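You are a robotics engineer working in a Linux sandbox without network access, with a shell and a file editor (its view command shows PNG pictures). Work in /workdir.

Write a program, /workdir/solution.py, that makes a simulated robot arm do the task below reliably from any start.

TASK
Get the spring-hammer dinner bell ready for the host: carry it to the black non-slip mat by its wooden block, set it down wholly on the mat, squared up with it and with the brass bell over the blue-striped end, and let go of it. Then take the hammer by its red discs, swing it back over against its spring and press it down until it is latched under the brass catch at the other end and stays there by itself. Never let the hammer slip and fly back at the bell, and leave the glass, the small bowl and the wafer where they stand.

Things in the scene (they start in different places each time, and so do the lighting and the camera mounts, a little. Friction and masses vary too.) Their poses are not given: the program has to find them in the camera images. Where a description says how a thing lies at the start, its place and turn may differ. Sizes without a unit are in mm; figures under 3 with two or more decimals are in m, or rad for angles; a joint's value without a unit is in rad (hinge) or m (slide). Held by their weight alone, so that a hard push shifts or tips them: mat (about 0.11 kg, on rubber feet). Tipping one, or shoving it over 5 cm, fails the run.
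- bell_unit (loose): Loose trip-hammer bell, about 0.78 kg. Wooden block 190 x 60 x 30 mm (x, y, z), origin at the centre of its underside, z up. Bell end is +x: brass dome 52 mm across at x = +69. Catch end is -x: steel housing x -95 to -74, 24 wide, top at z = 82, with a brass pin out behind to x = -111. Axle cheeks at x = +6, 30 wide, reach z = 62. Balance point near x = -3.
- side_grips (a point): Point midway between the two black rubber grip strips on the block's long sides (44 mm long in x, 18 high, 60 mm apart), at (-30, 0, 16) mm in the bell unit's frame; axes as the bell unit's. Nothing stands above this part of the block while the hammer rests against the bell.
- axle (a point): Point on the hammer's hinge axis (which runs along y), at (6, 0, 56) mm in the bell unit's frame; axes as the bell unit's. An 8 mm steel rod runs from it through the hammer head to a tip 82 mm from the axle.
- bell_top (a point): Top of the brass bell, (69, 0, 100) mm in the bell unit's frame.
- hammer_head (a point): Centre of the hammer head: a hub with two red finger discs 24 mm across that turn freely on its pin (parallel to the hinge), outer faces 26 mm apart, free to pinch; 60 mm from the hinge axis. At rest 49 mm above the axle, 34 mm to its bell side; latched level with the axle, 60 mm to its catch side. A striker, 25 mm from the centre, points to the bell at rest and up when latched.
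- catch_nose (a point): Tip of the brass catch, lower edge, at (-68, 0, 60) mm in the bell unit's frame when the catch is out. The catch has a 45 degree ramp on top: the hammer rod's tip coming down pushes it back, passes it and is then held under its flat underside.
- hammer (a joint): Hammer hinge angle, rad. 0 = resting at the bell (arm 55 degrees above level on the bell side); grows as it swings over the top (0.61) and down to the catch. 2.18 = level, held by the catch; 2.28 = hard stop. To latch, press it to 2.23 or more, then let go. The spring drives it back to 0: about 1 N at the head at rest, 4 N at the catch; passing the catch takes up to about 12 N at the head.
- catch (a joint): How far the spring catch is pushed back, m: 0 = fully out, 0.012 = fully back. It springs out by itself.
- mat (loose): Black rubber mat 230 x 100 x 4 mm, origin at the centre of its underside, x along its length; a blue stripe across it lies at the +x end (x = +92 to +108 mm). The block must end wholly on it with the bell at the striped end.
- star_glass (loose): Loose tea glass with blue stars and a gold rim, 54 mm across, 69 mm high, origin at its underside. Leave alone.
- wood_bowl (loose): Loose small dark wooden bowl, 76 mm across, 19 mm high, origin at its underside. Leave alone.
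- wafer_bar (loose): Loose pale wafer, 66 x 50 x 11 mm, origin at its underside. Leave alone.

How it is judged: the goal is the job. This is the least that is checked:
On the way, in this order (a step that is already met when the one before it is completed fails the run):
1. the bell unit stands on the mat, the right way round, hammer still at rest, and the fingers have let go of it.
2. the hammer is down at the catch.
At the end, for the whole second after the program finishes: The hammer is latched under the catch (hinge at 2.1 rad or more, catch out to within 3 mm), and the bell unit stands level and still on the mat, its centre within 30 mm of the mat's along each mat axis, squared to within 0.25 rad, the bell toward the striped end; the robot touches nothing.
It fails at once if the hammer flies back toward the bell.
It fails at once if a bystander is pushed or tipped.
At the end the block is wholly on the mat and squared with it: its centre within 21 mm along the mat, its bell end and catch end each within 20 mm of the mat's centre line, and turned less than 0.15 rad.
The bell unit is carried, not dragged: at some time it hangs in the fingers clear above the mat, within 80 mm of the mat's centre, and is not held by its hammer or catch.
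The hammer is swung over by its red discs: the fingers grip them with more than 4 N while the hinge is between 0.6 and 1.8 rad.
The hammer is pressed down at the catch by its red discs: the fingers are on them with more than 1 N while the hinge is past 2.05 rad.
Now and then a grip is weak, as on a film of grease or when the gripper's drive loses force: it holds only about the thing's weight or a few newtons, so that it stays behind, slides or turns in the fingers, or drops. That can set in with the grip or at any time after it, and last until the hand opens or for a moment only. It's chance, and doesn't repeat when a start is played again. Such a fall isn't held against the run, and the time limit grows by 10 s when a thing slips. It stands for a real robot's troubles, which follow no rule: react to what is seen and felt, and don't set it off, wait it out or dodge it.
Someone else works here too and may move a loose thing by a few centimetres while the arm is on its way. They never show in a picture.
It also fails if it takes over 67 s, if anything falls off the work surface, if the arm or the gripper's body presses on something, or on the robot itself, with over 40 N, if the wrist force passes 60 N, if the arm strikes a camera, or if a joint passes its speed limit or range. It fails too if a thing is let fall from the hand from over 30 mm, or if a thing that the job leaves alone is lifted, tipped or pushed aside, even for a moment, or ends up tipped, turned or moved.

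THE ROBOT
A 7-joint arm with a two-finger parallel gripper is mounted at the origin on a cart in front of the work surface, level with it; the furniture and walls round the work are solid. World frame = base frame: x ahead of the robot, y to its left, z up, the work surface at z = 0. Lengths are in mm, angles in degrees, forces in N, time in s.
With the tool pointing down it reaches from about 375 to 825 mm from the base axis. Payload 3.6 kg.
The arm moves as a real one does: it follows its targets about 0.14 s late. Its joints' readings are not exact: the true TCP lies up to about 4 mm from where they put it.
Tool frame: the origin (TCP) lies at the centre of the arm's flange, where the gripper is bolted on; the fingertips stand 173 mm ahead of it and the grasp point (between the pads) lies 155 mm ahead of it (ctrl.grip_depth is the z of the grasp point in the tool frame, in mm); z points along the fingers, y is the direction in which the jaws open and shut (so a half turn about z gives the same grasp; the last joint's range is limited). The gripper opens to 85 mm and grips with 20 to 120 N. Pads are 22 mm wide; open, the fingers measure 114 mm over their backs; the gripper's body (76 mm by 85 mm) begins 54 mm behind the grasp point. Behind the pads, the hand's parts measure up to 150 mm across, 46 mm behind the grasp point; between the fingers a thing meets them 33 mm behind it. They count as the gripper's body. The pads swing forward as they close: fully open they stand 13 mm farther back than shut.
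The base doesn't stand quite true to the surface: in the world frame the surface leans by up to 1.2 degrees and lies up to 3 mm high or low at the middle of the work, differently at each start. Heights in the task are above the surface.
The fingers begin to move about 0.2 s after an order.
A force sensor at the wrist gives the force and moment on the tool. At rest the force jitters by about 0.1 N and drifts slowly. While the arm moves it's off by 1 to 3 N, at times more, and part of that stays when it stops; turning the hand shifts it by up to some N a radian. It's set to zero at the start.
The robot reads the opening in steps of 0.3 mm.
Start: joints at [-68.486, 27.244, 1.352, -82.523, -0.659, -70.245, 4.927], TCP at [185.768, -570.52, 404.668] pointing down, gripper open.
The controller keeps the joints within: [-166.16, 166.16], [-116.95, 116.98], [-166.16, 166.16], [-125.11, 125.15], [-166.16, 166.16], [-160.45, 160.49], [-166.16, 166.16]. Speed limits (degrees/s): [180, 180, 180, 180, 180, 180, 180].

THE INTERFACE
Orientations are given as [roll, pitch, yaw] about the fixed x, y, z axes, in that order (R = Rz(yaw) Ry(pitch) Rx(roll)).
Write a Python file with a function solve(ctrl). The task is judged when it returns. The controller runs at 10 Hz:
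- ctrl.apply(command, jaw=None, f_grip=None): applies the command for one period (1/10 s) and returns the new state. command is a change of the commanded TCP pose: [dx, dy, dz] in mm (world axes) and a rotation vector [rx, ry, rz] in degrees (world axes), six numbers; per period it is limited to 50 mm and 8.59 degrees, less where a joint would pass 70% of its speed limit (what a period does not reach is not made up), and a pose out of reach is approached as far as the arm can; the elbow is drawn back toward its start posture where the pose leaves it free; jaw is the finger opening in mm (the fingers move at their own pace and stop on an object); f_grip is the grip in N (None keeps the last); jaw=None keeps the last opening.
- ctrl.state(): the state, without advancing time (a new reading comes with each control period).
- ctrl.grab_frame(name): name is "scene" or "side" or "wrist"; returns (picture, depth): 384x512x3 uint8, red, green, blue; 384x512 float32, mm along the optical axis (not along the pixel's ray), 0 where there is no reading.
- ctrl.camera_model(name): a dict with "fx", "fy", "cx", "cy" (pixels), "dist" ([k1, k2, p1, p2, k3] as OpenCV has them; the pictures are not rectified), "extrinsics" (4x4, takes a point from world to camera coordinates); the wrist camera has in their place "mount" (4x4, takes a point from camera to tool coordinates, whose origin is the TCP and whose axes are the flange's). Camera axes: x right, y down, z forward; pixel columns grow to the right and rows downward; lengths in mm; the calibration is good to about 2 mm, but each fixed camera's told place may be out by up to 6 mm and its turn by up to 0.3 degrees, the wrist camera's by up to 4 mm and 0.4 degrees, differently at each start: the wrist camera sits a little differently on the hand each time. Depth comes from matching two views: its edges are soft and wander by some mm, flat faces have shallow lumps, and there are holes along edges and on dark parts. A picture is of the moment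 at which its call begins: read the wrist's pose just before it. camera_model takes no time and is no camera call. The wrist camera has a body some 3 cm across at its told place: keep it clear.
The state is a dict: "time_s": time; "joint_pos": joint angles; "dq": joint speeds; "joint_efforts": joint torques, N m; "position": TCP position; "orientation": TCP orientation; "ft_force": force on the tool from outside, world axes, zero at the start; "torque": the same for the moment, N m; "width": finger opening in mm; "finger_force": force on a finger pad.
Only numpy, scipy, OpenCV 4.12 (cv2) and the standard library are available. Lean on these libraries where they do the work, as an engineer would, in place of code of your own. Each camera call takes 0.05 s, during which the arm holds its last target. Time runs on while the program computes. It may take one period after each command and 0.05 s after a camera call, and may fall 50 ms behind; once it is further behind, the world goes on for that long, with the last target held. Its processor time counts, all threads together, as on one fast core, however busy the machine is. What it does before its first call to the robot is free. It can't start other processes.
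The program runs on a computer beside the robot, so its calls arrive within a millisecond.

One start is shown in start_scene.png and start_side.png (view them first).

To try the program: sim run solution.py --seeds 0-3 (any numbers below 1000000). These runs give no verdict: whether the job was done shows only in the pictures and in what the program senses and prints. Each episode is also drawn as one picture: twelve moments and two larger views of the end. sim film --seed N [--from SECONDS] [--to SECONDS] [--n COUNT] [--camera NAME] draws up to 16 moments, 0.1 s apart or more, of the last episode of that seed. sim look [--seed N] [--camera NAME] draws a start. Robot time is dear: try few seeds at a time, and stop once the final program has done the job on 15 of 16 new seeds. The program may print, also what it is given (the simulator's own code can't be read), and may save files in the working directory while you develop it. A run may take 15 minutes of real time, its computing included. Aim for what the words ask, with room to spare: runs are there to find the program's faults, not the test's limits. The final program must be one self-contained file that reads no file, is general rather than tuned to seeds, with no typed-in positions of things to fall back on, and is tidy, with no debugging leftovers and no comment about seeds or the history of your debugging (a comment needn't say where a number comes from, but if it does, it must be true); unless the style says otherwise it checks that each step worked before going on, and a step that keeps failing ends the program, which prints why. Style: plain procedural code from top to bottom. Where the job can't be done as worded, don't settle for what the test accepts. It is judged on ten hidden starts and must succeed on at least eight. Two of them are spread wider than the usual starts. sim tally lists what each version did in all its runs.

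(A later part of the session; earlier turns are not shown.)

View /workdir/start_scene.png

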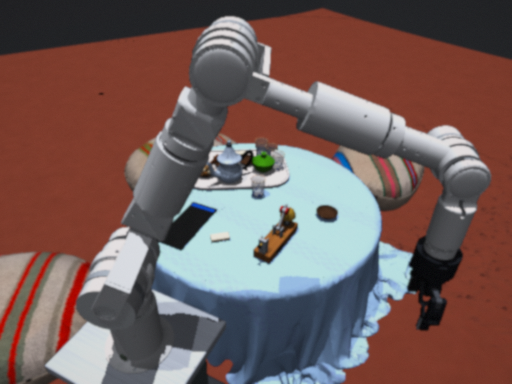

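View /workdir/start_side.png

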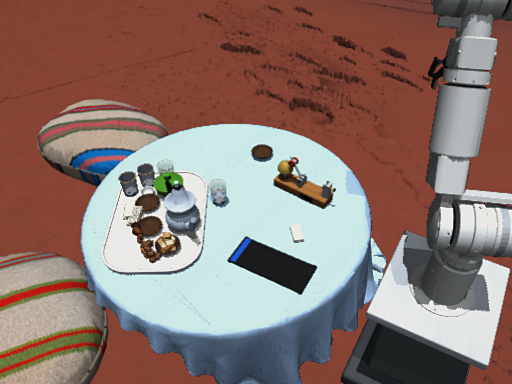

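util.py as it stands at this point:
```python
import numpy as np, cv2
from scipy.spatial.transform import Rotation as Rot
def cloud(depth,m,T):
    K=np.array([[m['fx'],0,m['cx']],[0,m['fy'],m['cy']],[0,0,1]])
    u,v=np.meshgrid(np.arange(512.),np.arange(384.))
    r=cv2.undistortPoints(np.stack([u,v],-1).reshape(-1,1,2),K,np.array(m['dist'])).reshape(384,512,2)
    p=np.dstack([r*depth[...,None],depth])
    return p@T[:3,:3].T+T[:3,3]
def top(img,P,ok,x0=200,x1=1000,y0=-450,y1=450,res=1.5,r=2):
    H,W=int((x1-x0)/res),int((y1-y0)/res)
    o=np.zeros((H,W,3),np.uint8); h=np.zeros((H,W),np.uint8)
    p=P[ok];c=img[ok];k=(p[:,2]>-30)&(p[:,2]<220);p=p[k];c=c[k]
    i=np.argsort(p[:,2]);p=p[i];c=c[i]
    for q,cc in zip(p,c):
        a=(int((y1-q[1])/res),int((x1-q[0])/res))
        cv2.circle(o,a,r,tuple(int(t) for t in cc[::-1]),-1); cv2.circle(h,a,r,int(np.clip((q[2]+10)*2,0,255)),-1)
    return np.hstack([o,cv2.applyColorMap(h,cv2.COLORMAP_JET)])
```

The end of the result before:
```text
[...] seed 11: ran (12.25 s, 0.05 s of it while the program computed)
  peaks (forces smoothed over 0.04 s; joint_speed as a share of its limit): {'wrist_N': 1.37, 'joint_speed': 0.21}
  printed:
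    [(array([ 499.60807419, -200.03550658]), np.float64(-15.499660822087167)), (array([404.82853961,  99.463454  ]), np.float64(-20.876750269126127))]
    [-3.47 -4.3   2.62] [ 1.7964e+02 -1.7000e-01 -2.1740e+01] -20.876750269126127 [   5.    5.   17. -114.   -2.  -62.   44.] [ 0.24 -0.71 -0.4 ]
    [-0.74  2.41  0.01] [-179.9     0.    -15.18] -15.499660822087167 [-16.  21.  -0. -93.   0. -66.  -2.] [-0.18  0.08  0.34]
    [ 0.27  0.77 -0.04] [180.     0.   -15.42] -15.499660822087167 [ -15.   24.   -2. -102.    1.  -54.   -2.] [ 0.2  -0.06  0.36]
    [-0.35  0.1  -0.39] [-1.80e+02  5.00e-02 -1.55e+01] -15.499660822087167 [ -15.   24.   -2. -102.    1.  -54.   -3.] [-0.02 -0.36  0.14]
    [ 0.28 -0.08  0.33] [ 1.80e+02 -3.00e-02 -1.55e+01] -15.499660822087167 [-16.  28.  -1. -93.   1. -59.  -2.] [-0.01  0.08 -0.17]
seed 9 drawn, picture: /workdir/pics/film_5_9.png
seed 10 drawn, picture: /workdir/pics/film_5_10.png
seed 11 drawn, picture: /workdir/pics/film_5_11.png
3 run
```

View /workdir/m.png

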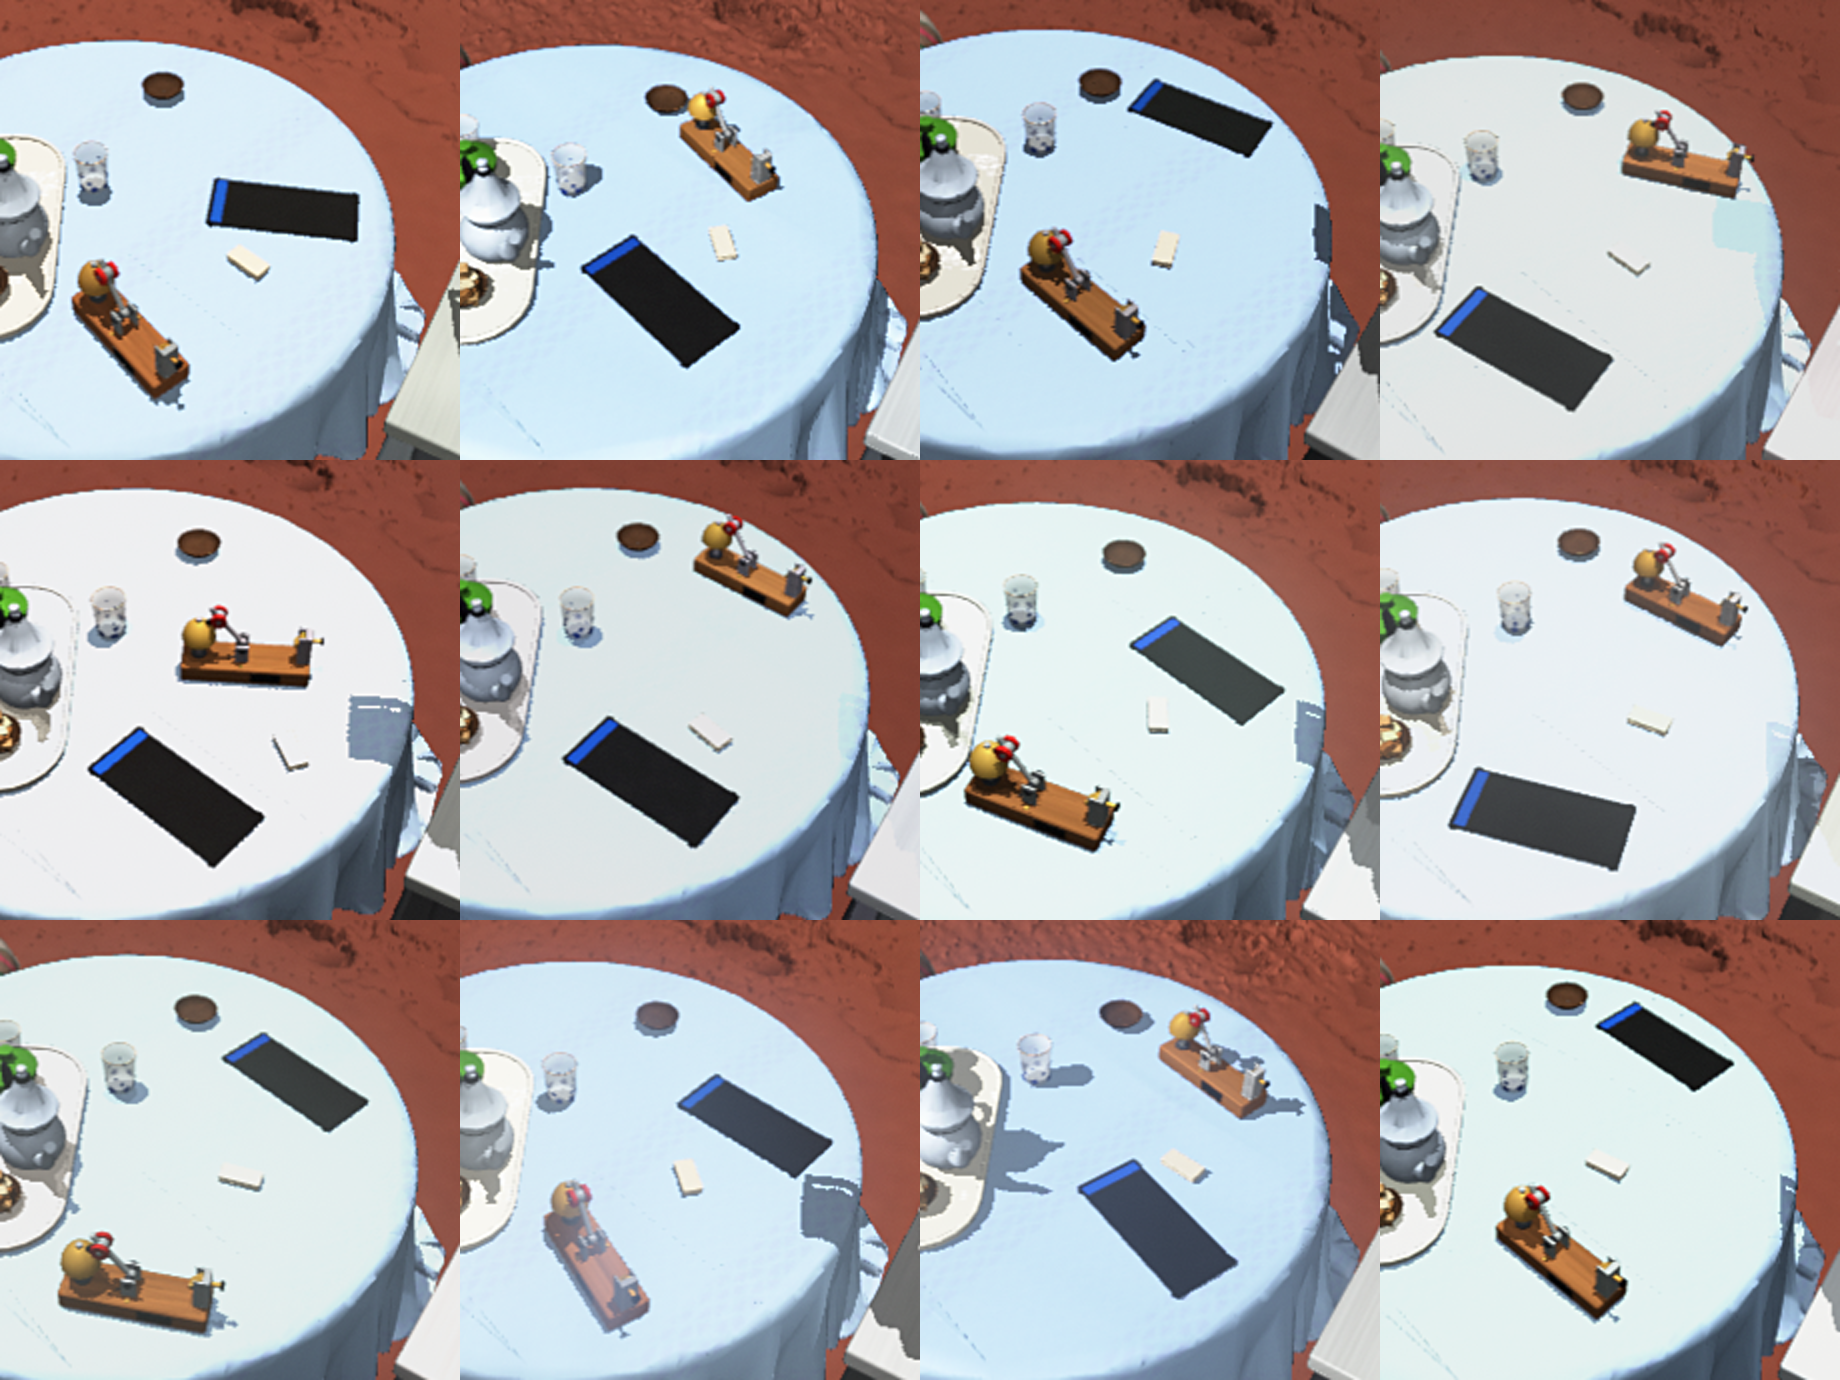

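```bash
cd /workdir; cat > t2.py <<'E'
from util import *
import pickle,glob
o=[];o2=[]
for f in sorted(glob.glob('data/d_*')):
    d=pickle.load(open(f,'rb'))
    w=[d['w'][i] for i in (0,1,2,3)]
    o.append(np.hstack([x[1][0][...,::-1] for x in w]))
    row=[]
    for s,(im,dp) in w:
        T=np.eye(4);T[:3,:3]=Rot.from_euler('xyz',s['orientation'],degrees=True).as_matrix();T[:3,3]=s['position']
        P=cloud(dp,d['wrist_m'],T@d['wrist_m']['mount'])
        h=cv2.applyColorMap(np.clip((P[...,2]+10)*2,0,255).astype(np.uint8),cv2.COLORMAP_JET);h[dp==0]=0;row.append(h)
        print(dp[dp>0].min())
    o2.append(np.hstack(row))
cv2.imwrite('m.png',np.vstack(o+o2[:1]))
np.set_printoptions(precision=2,suppress=True,linewidth=200)
c=d['s']['position'].copy()
for s,u in d['log'][:100]:
    c+=u[:3];print(round(s['time_s'],2),c,s['position']-c,s['ft_force'],s['torque'],s['width'])
E
python3 t2.py
```

View /workdir/m.png

```text
68.451355
68.34414
68.45935
68.994934
69.419395
69.62057
69.64478
70.55016
66.35583
66.48206
66.590675
66.95443
0.25 [ 185.86 -569.58  401.  ] [-1.   -1.21 -0.01] [-0.04 -0.12 -0.11] [0.01 0.   0.  ] 85.492
0.35 [ 188.69 -566.12  400.99] [-3.07 -4.37  0.11] [ 0.08 -0.25 -0.23] [-0.    0.01 -0.  ] 85.492
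0.45 [ 193.26 -560.54  400.98] [-5.29 -7.15  1.07] [-0.38 -0.62 -0.29] [-0.01  0.01  0.  ] 85.492
0.55 [ 199.43 -553.02  400.95] [-7.74 -9.49  2.15] [-0.15 -0.27  0.14] [-0.02  0.03 -0.  ] 85.492
0.65 [ 207.06 -543.71  400.93] [ -9.12 -11.52   2.9 ] [-0.32  0.23  1.06] [-0.01  0.01  0.  ] 85.492
0.75 [ 216.03 -532.78  400.9 ] [-10.39 -13.46   3.37] [-0.32 -0.49  0.27] [-0.01  0.01  0.01] 85.492
0.85 [ 226.19 -520.39  400.87] [-11.71 -15.31   3.63] [0.34 0.25 0.19] [-0.    0.01 -0.01] 85.492
0.95 [ 237.41 -506.69  400.83] [-13.02 -17.05   3.77] [ 0.27 -0.01 -0.2 ] [-0.01  0.01  0.  ] 85.492
1.05 [ 249.57 -491.87  400.79] [-14.24 -18.63   3.84] [-0.33 -0.33  0.04] [-0.01  0.01 -0.  ] 85.492
1.15 [ 262.52 -476.06  400.75] [-15.32 -20.02   3.87] [ 0.51 -0.75 -0.49] [-0.    0.01  0.  ] 85.492
1.25 [ 276.14 -459.45  400.7 ] [-16.25 -21.2    3.89] [-0.8  -0.14 -0.83] [0.   0.01 0.01] 85.492
1.35 [ 290.3  -442.19  400.66] [-17.02 -22.18   3.89] [ 0.79 -0.28 -0.42] [-0.   -0.    0.01] 85.492
1.45 [ 304.85 -424.44  400.61] [-17.62 -22.94   3.9 ] [-0.36  0.15 -0.05] [-0.    0.    0.01] 85.492
1.55 [ 319.67 -406.36  400.56] [-18.06 -23.46   3.94] [ 0.5  -1.23 -0.39] [ 0.  0. -0.] 85.492
1.65 [ 334.62 -388.12  400.51] [-18.32 -23.77   3.97] [-0.95 -1.13  0.55] [-0.    0.    0.01] 85.492
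1.75 [ 349.57 -369.88  400.46] [-18.43 -23.85   3.99] [ 0.43 -1.16 -0.71] [ 0.    0.01 -0.01] 85.492
1.85 [ 364.39 -351.81  400.41] [-18.37 -23.72   4.01] [ 0.19 -1.51  0.25] [0.01 0.   0.01] 85.492
1.95 [ 378.95 -334.06  400.37] [-18.14 -23.36   4.02] [-0.06 -1.08 -0.92] [ 0.01 -0.    0.  ] 85.492
2.05 [ 393.1  -316.79  400.32] [-17.75 -22.78   4.03] [ 0.28  0.12 -0.  ] [ 0. -0.  0.] 85.492
2.15 [ 406.72 -300.18  400.27] [-17.19 -21.97   4.04] [ 0.36  0.7  -0.24] [ 0.01 -0.01  0.  ] 85.492
2.25 [ 419.68 -284.38  400.23] [-16.47 -20.94   4.04] [0.6  0.9  0.94] [ 0.01 -0.01  0.  ] 85.492
2.35 [ 431.83 -269.55  400.19] [-15.83 -19.51   4.12] [ 0.6  -0.42 -0.13] [ 0.01 -0.02  0.01] 85.492
2.45 [ 443.06 -255.86  400.15] [-15.67 -17.46   4.23] [0.42 0.64 0.42] [ 0.01 -0.01 -0.  ] 85.492
2.55 [ 453.22 -243.46  400.12] [-15.15 -15.34   4.72] [ 0.05  0.47 -0.07] [0.02 0.   0.01] 85.492
2.65 [ 462.18 -232.53  400.09] [-12.91 -13.91   4.74] [0.65 0.38 0.35] [ 0.02 -0.01  0.01] 85.492
2.75 [ 469.81 -223.22  400.07] [-10.74 -12.33   4.34] [ 0.3  -0.03  0.31] [ 0.01 -0.02  0.01] 85.492
2.85 [ 475.98 -215.7   400.05] [ -8.57 -10.38   3.99] [-0.28  0.38  0.22] [ 0.01 -0.01  0.  ] 85.492
2.95 [ 480.55 -210.13  400.03] [-6.31 -8.03  3.77] [0.56 0.17 0.33] [ 0.01 -0.01  0.01] 85.492
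3.05 [ 483.39 -206.66  400.02] [-3.53 -4.68  3.65] [ 0.05 -0.48 -0.05] [ 0.01 -0.02  0.01] 85.492
3.15 [ 484.37 -205.47  400.02] [-0.65 -0.77  3.64] [-0.18  0.42 -0.56] [ 0.01 -0.01  0.  ] 85.492
3.25 [ 484.37 -205.47  400.02] [1.61 2.55 3.72] [ 0.2   0.49 -0.31] [ 0.03 -0.02  0.01] 85.492
3.35 [ 484.37 -205.47  400.02] [1.57 1.95 3.72] [-0.21 -0.15  0.  ] [ 0. -0.  0.] 85.492
3.45 [ 484.37 -205.47  400.02] [0.84 0.13 3.69] [-0.3   0.22 -0.46] [ 0.01 -0.    0.  ] 85.492
3.55 [ 484.37 -205.47  400.02] [-0.24 -2.41  3.69] [ 0.04 -0.15 -0.56] [ 0.01 -0.   -0.  ] 85.492
3.65 [ 484.37 -205.47  400.02] [-1.26 -4.05  3.74] [-0.31 -0.15 -0.11] [-0.05  0.02 -0.  ] 85.492
3.75 [ 484.37 -205.47  400.02] [-0.04 -1.75  3.69] [-0.49 -0.23 -0.52] [0.01 0.   0.  ] 85.492
3.9 [ 484.13 -201.99  399.99] [ 1.56 -2.05  3.65] [-0.31  0.06 -0.31] [0.02 0.02 0.  ] 85.492
4.0 [ 483.44 -192.01  399.92] [  2.04 -10.92   3.75] [ 0.17  0.26 -0.45] [ 0.01 -0.   -0.  ] 85.492
4.1 [ 482.35 -176.26  399.8 ] [  2.9  -19.38   2.86] [-0.18 -1.1  -0.95] [-0.03 -0.01  0.01] 85.492
4.2 [ 480.92 -155.46  399.64] [  3.21 -25.81   2.9 ] [-0.08  0.22  0.08] [-0.03 -0.01  0.  ] 85.492
4.3 [ 479.19 -130.34  399.44] [  3.44 -31.7    3.38] [-0.28 -0.61  0.24] [-0.02  0.   -0.01] 85.492
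4.4 [ 477.21 -101.6   399.23] [  4.01 -36.74   3.65] [-0.05 -0.22 -0.34] [-0.02 -0.    0.01] 85.492
4.5 [475.03 -69.98 398.98] [  4.54 -40.91   3.81] [-0.46  0.67 -0.13] [-0.02 -0.   -0.  ] 85.492
4.6 [472.7  -36.2  398.73] [  4.99 -44.1    3.91] [ 0.17  0.13 -0.39] [-0.01 -0.   -0.  ] 85.492
4.7 [470.28  -0.98 398.46] [  5.31 -46.27   3.94] [ 0.45 -0.88  0.04] [-0.01 -0.    0.  ] 85.492
4.8 [467.8   34.97 398.18] [  5.48 -47.44   3.92] [ 0.43 -1.04 -0.6 ] [-0.01 -0.    0.  ] 85.492
4.9 [465.32  70.91 397.91] [  5.59 -47.89   3.96] [0.9  0.79 0.3 ] [ 0.   -0.   -0.01] 85.492
5.0 [462.9  106.14 397.64] [  5.56 -47.37   4.03] [ 0.44 -0.2  -0.72] [ 0.01 -0.02  0.  ] 85.492
5.1 [460.57 139.92 397.38] [  3.85 -46.     4.32] [ 0.18 -0.11  0.1 ] [-0.    0.02  0.01] 85.492
5.2 [458.39 171.54 397.14] [  2.51 -42.08   4.42] [-0.28 -0.08  0.6 ] [ 0.   -0.01  0.  ] 85.492
5.3 [456.41 200.27 396.92] [  1.11 -35.52   4.57] [ 1.18 -0.02 -1.68] [ 0.02 -0.    0.  ] 85.492
5.4 [454.68 225.4  396.73] [  0.54 -31.08   4.58] [ 0.73 -0.33  0.1 ] [0.02 0.   0.01] 85.492
5.5 [453.25 246.2  396.57] [ -0.28 -25.81   4.53] [-1.78  1.12  0.05] [0.03 0.   0.  ] 85.492
5.6 [452.16 261.95 396.45] [ -1.13 -19.52   4.47] [ 0.18 -0.09  0.09] [ 0.04  0.   -0.  ] 85.492
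5.7 [451.48 271.92 396.37] [ -1.99 -12.2    4.4 ] [-0.39 -0.99 -0.48] [ 0.03  0.01 -0.  ] 85.492
5.8 [451.24 275.41 396.34] [-2.08 -3.76  4.31] [-0.41  0.57 -0.5 ] [0.05 0.02 0.  ] 85.492
5.9 [451.24 275.41 396.34] [-1.15  0.55  4.05] [-0.22  0.67 -0.47] [ 0.03 -0.    0.01] 85.492
6.0 [451.24 275.41 396.34] [0.01 0.8  3.94] [-0.19  0.23 -0.09] [ 0.01 -0.01  0.  ] 85.492
6.1 [451.24 275.41 396.34] [ 1.06 -0.64  3.81] [-0.14  0.35 -0.36] [ 0.01  0.01 -0.  ] 85.492
6.2 [451.24 275.41 396.34] [ 1.76 -2.39  3.74] [-0.18  0.4  -0.81] [-0.   -0.01 -0.  ] 85.492
6.3 [451.24 275.41 396.34] [ 2.09 -3.04  3.68] [-0.07 -0.07 -0.38] [-0.01 -0.   -0.  ] 85.492
6.4 [451.24 275.41 396.34] [ 2.02 -2.73  3.66] [-0.37 -0.01 -0.49] [-0.01  0.   -0.  ] 85.492
6.55 [450.69 275.23 394.1 ] [ 1.78 -0.76  5.65] [ 0.05  0.46 -0.09] [ 0. -0.  0.] 85.492
6.65 [449.21 274.75 388.02] [ 2.88  1.18 10.68] [-0.5   0.59 -0.17] [-0.01  0.01 -0.  ] 85.492
6.75 [447.03 274.04 379.06] [ 4.03  2.99 15.32] [ 0.37  0.34 -0.41] [ 0.02 -0.02 -0.  ] 85.492
6.85 [444.38 273.17 368.18] [ 3.65  3.75 17.67] [0.07 0.19 0.03] [ 0.01 -0.01  0.  ] 85.492
6.95 [441.5  272.23 356.34] [ 3.28  4.8  18.97] [-0.02 -0.06  0.23] [ 0.   -0.01  0.  ] 85.492
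7.05 [438.61 271.29 344.5 ] [ 3.82  3.82 19.28] [-0.    0.29 -0.29] [-0.01 -0.01 -0.01] 85.492
7.15 [435.96 270.42 333.62] [ 4.08  2.99 18.53] [ 0.29 -0.7  -0.54] [-0.01 -0.    0.  ] 85.492
7.25 [433.78 269.71 324.66] [ 3.58  2.75 16.51] [-0.4  -0.16 -1.02] [-0.  0. -0.] 85.492
7.35 [432.3  269.22 318.58] [ 2.79  2.2  13.22] [-0.26 -0.03 -0.1 ] [0.   0.   0.01] 85.492
7.45 [431.76 269.05 316.34] [1.86 1.34 8.71] [-0.39  0.12  0.03] [-0.    0.01 -0.01] 85.492
7.55 [431.76 269.05 316.34] [1.12 0.76 5.22] [-0.42  0.27 -0.38] [ 0.    0.01 -0.01] 85.492
7.65 [431.76 269.05 316.34] [0.94 0.5  4.13] [-0.15  0.05 -0.02] [ 0.01  0.   -0.  ] 85.492
7.75 [431.76 269.05 316.34] [0.64 0.17 3.58] [-0.25  0.21 -0.  ] [ 0. -0. -0.] 85.492
7.85 [431.76 269.05 316.34] [ 0.25 -0.17  3.09] [ 0.04  0.33 -0.4 ] [-0.  0.  0.] 85.492
7.95 [431.76 269.05 316.34] [-0.15 -0.5   2.63] [ 0.03  0.09 -0.26] [ 0.  0. -0.] 85.492
8.05 [431.76 269.05 316.34] [ 0.07 -0.35  2.81] [ 0.21  0.06 -0.41] [ 0.   -0.01  0.  ] 85.492
8.2 [431.92 268.84 316.41] [0.37 0.19 3.2 ] [-0.25  0.08 -0.4 ] [ 0. -0.  0.] 85.492
8.3 [432.32 268.34 316.57] [0.31 0.65 3.26] [-0.23  0.15 -0.4 ] [ 0. -0.  0.] 85.492
8.4 [432.79 267.75 316.77] [0.33 0.97 3.29] [-0.36  0.3  -0.55] [-0. -0. -0.] 73.164
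8.5 [433.18 267.25 316.93] [0.41 0.98 3.35] [-0.51  0.26 -0.17] [-0.01  0.    0.01] 58.96
8.6 [433.35 267.05 317.  ] [0.61 0.68 3.47] [-0.35  0.34 -0.21] [ 0. -0. -0.] 43.952000000000005
8.7 [433.35 267.05 317.  ] [0.82 0.38 3.58] [-0.43  0.39 -0.39] [ 0.   -0.01 -0.  ] 28.14
8.8 [433.35 267.05 317.  ] [0.88 0.3  3.63] [-0.35  0.21 -0.24] [ 0.01 -0.   -0.  ] 12.328000000000001
8.9 [433.35 267.05 317.  ] [0.89 0.28 3.64] [-0.19  0.22 -0.18] [-0.01 -0.   -0.  ] 0.268
9.0 [433.35 267.05 317.  ] [0.89 0.27 3.65] [-0.25  0.36 -0.14] [-0. -0. -0.] 0.0
9.1 [433.35 267.05 317.  ] [0.89 0.27 3.66] [-0.28  0.48 -0.35] [-0.   -0.01 -0.01] 0.0
9.2 [433.35 267.05 317.  ] [0.89 0.27 3.66] [-0.16  0.35 -0.3 ] [-0.  0. -0.] 0.0
9.35 [434.61 267.6  317.26] [-0.23 -0.22  3.44] [-0.38  0.43 -0.4 ] [-0.    0.   -0.01] 0.0
9.45 [438.04 269.1  317.97] [-2.54 -1.22  2.99] [-0.77 -0.07 -0.59] [-0.    0.01 -0.  ] 0.0
9.55 [443.09 271.31 319.02] [-4.77 -2.19  2.53] [-0.24 -0.09 -0.43] [-0.    0.01  0.  ] 13.4
9.65 [449.22 274.   320.29] [-6.59 -2.7   2.17] [-0.63  0.02 -0.38] [-0.01 -0.    0.  ] 28.408
9.75 [455.9  276.92 321.67] [-7.98 -2.49  1.93] [-0.56  0.14  0.18] [0.01 0.01 0.  ] 43.147999999999996
9.85 [462.57 279.84 323.05] [-8.34 -2.57  1.84] [ 0.13 -0.52  0.14] [ 0. -0. -0.] 49.848000000000006
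9.95 [468.71 282.52 324.32] [-7.84 -2.62  1.88] [ 0.13 -0.07 -0.39] [ 0. -0. -0.] 50.116
10.05 [473.76 284.73 325.37] [-6.61 -2.4   2.08] [-0.74  0.14 -0.01] [ 0.   -0.01  0.01] 50.116
10.15 [477.18 286.24 326.08] [-4.69 -1.82  2.43] [-0.76  0.06 -0.55] [ 0.01 -0.01 -0.  ] 50.116
10.25 [478.45 286.79 326.34] [-2.07 -0.89  2.96] [-0.01  0.33 -0.42] [ 0.01 -0.02  0.  ] 50.116
10.35 [478.45 286.79 326.34] [ 0.05 -0.22  3.41] [-0.26  0.   -0.45] [ 0.01 -0.01  0.  ] 50.116
```

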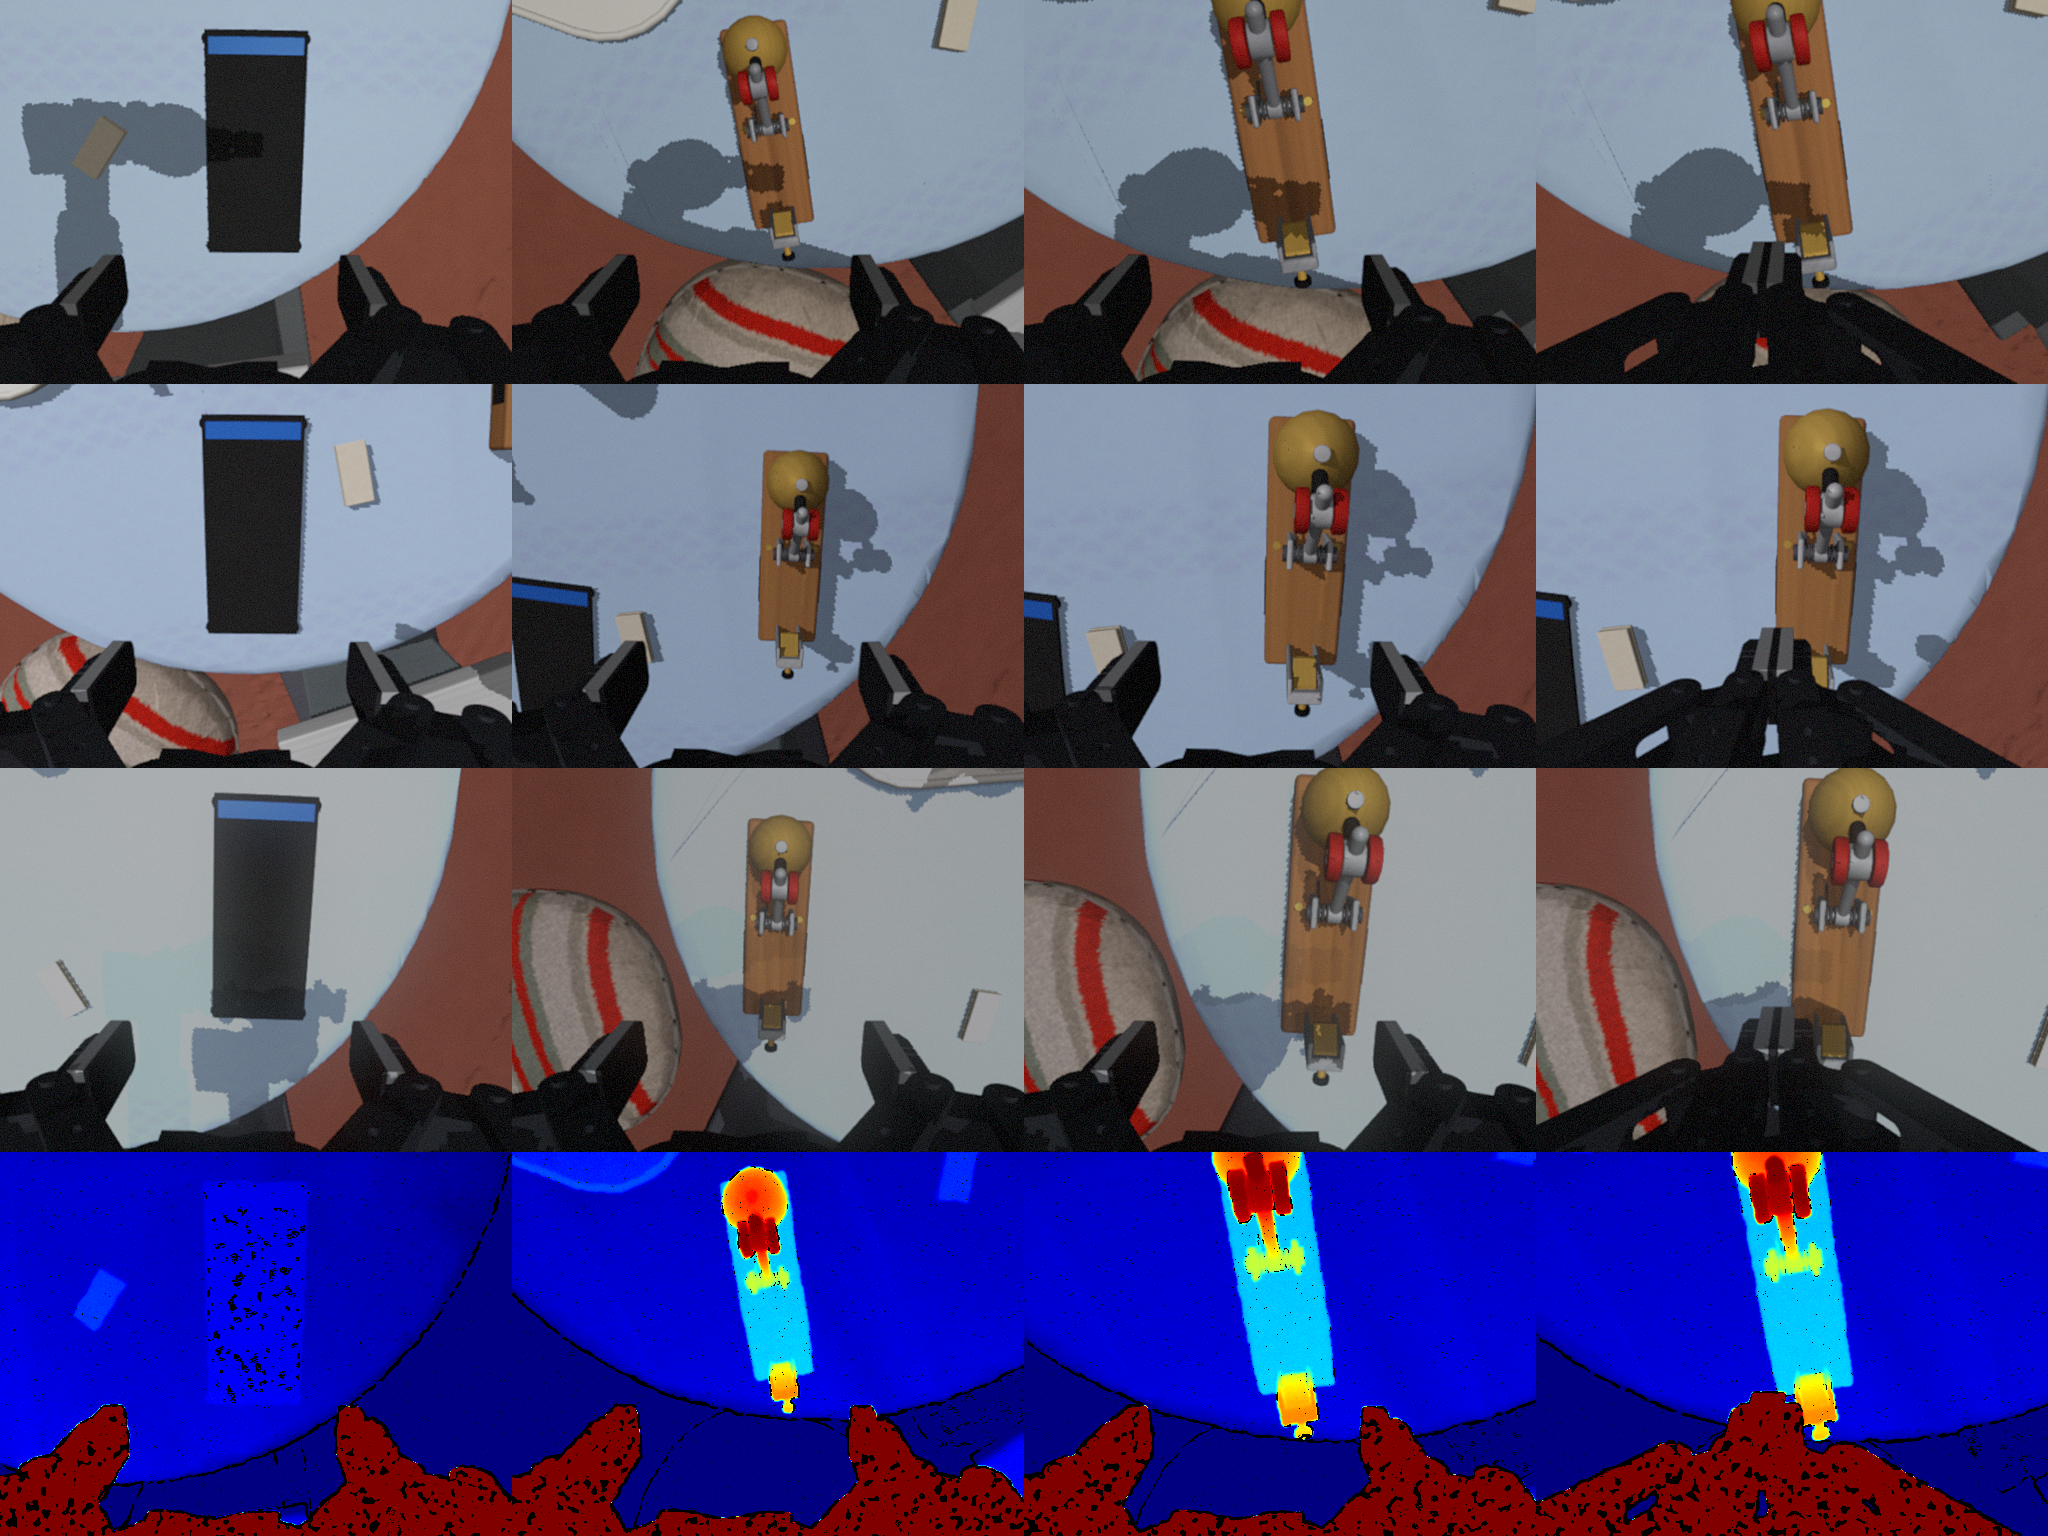

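```bash
cd /workdir; cat > t3.py <<'E'
from util import *
import pickle,glob
np.set_printoptions(precision=2,suppress=True,linewidth=200)
rows=[]
for f in sorted(glob.glob('data/[cd]_*')):
    d=pickle.load(open(f,'rb'));print(f)
    fr=[(d['s'],d['wrist'])]+[d['w'][i] for i in (0,1,2,4)] if 'w' in d else [(d['s'],d['wrist'])]
    for s,(im,dp) in fr:
        P=cloud(dp,d['wrist_m'],d['wrist_m']['mount']);p=P[(dp>0)&(dp<175)&(np.arange(384)[:,None]>200)]
        out=[]
        for sg in (-1,1):
            q=p[(p[:,1]*sg>s['width']/2-8)&(p[:,1]*sg<s['width']/2+20)&(p[:,2]>130)&(abs(p[:,0])<20)]
            tip=np.percentile(q[:,2],98)
            q=q[(q[:,2]>tip-25)&(q[:,2]<tip-5)]
            x=np.percentile(q[:,0],75)
            y=np.median(q[q[:,0]<x-5,1]) if (q[:,0]<x-5).any() else 0
            out+=[x,y,tip]
        out=np.array(out);print(s['width'],out,(out[:3]+out[3:])/2,out[4]-out[1])
        T=np.eye(4);T[:3,:3]=Rot.from_euler('xyz',s['orientation'],degrees=True).as_matrix();T[:3,3]=s['position']
        W=cloud(dp,d['wrist_m'],T@d['wrist_m']['mount']);k=(dp>0)&(abs(W[...,2])<12)&(im.min(2)>100)
        if k.sum()>20000:
            w=W[k][::10];A=np.c_[w[:,0]-480,w[:,1],np.ones(len(w))];kk=np.ones(len(w),bool)
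            for _ in range(4):
                c=np.linalg.lstsq(A[kk],w[kk,2],rcond=None)[0];r=w[:,2]-A@c;kk=abs(r)<2.5*r[kk].std()
            print('      plane',np.degrees(c[:2]),c[2],r[kk].std())
    for n in ('side','scene'):
        im,dp=d[n];W=cloud(dp,d[n+'_m'],np.linalg.inv(d[n+'_m']['extrinsics']));k=(dp>0)&(abs(W[...,2])<20)&(im.min(2)>130)&(W[...,0]>300)&(W[...,0]<700)
        w=W[k];A=np.c_[w[:,0]-480,w[:,1],np.ones(len(w))];kk=np.ones(len(w),bool)
        for _ in range(4):
            c=np.linalg.lstsq(A[kk],w[kk,2],rcond=None)[0];r=w[:,2]-A@c;kk=abs(r)<2.5*r[kk].std()
        print('      plane',n,np.degrees(c[:2]),c[2],r[kk].std())
    o=np.zeros((400,1400,3),np.uint8)
    im,dp=d['wrist'];P=cloud(dp,d['wrist_m'],d['wrist_m']['mount']);p=P[(dp>0)&(dp<175)];p=p[p[:,2]>125]
    for q in p:
        o[int(np.clip((180-q[2])*6,0,399)),int(np.clip(400+q[1]*6,0,799))]=255
        o[int(np.clip((180-q[2])*6,0,399)),int(np.clip(1000+q[0]*6,800,1399))]=(255,255,0) if q[1]>0 else (0,255,255)
    rows.append(o)
cv2.imwrite('m.png',np.vstack(rows[:3]))
E
python3 t3.py
```

View /workdir/m.png

```text
data/c_1799219624830.pkl
85.492 [  9.3  -44.5  162.29   9.96  41.26 161.28] [  9.63  -1.62 161.78] 85.75904274699951
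      plane side [-0.68 -0.26] -1.8644466481737998 2.8904754584871233
      plane scene [-0.4   0.47] -2.2471168221073383 2.836729740909816
data/c_1799219626507.pkl
85.492 [  8.68 -40.4  166.63   9.59  45.12 161.78] [  9.13   2.36 164.21] 85.51868955528712
      plane side [0.14 0.62] -8.82765715297913 2.939585760529319
      plane scene [0.04 1.17] 6.904977514831393 2.5511708952794074
data/d_1799219771115.pkl
85.492 [  9.01 -44.17 160.23   9.16  41.07 171.51] [  9.09  -1.55 165.87] 85.23461387505554
85.492 [  9.08 -44.11 162.31   9.37  41.02 164.38] [  9.22  -1.54 163.35] 85.124122434086
      plane [-0.48  0.93] 0.00936977999750644 1.0312783065858686
85.492 [  9.04 -44.16 163.31   9.27  41.04 165.49] [  9.15  -1.56 164.4 ] 85.20130398199998
      plane [-0.67  0.61] -2.5094061817905153 0.8843755319473665
85.492 [  8.99 -44.14 162.39   9.21  41.   166.97] [  9.1   -1.57 164.68] 85.13543113437274
      plane [-0.67  0.57] -2.4884265290937275 0.8330833673140104
50.116 [  9.15 -26.47 171.43   9.63  23.74 177.35] [  9.39  -1.36 174.39] 50.20784179169834
      plane [-0.64  0.56] -2.3855145545884375 0.8125286188473334
      plane side [-0.5   0.49] -4.4382745413822375 2.786568823390989
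      plane scene [-0.28  0.88] 8.742360145308233 2.7258497536602273
data/d_1799219773587.pkl
85.492 [  8.15 -40.9  165.28   8.46  44.76 162.49] [  8.31   1.93 163.88] 85.66121980203987
85.492 [  8.25 -40.94 163.75   8.33  44.78 166.96] [  8.29   1.92 165.36] 85.71685268533756
      plane [ 0.17 -0.63] -7.914240380015881 0.9808388656271739
85.492 [  8.05 -40.97 162.77   8.57  44.8  164.35] [  8.31   1.92 163.56] 85.7682298258757
      plane [ 0.43 -0.3 ] -8.019186744994013 1.0952800924251673
85.492 [  7.97 -40.84 163.24   8.35  44.81 168.67] [  8.16   1.99 165.95] 85.65810881169486
      plane [ 0.47 -0.21] -7.535960613051263 0.9572743547697952
50.116 [  8.35 -22.99 170.86   8.56  27.08 174.58] [  8.46   2.05 172.72] 50.0668097346392
      plane [ 0.49 -0.18] -7.498690844087175 1.009913948251659
      plane side [ 0.82 -0.56] -2.6420605070366117 2.7842955836196643
      plane scene [ 0.54 -0.04] -4.401115684703876 2.854062681136737
data/d_1799219774602.pkl
85.492 [ 10.37 -40.43 163.3   11.35  45.57 161.8 ] [ 10.86   2.57 162.55] 86.00389952321447
85.492 [ 10.51 -40.54 164.52  11.42  45.51 160.98] [ 10.97   2.48 162.75] 86.04846132907488
      plane [-0.36 -0.14] -1.8249388434251783 1.1272556113750445
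85.492 [ 11.11 -40.43 161.73  11.33  45.41 161.23] [ 11.22   2.49 161.48] 85.8410193462907
      plane [-0.5  -0.43] -2.9453691324357085 0.87665975199203
85.492 [ 11.03 -40.5  163.27  11.36  45.49 163.31] [ 11.19   2.5  163.29] 85.99280790653415
      plane [-0.6  -0.41] -2.7016449252522534 0.7984627140399355
50.116 [ 11.57 -22.41 169.65  11.72  27.74 172.44] [ 11.64   2.66 171.04] 50.15378906782958
      plane [-0.48 -0.45] -2.8640175075966585 0.8086099383468945
      plane side [-0.66 -0.25] -10.700449967536002 2.681926179225666
      plane scene [-0.48  0.14] 0.8447292673904885 2.6527642353259036
```

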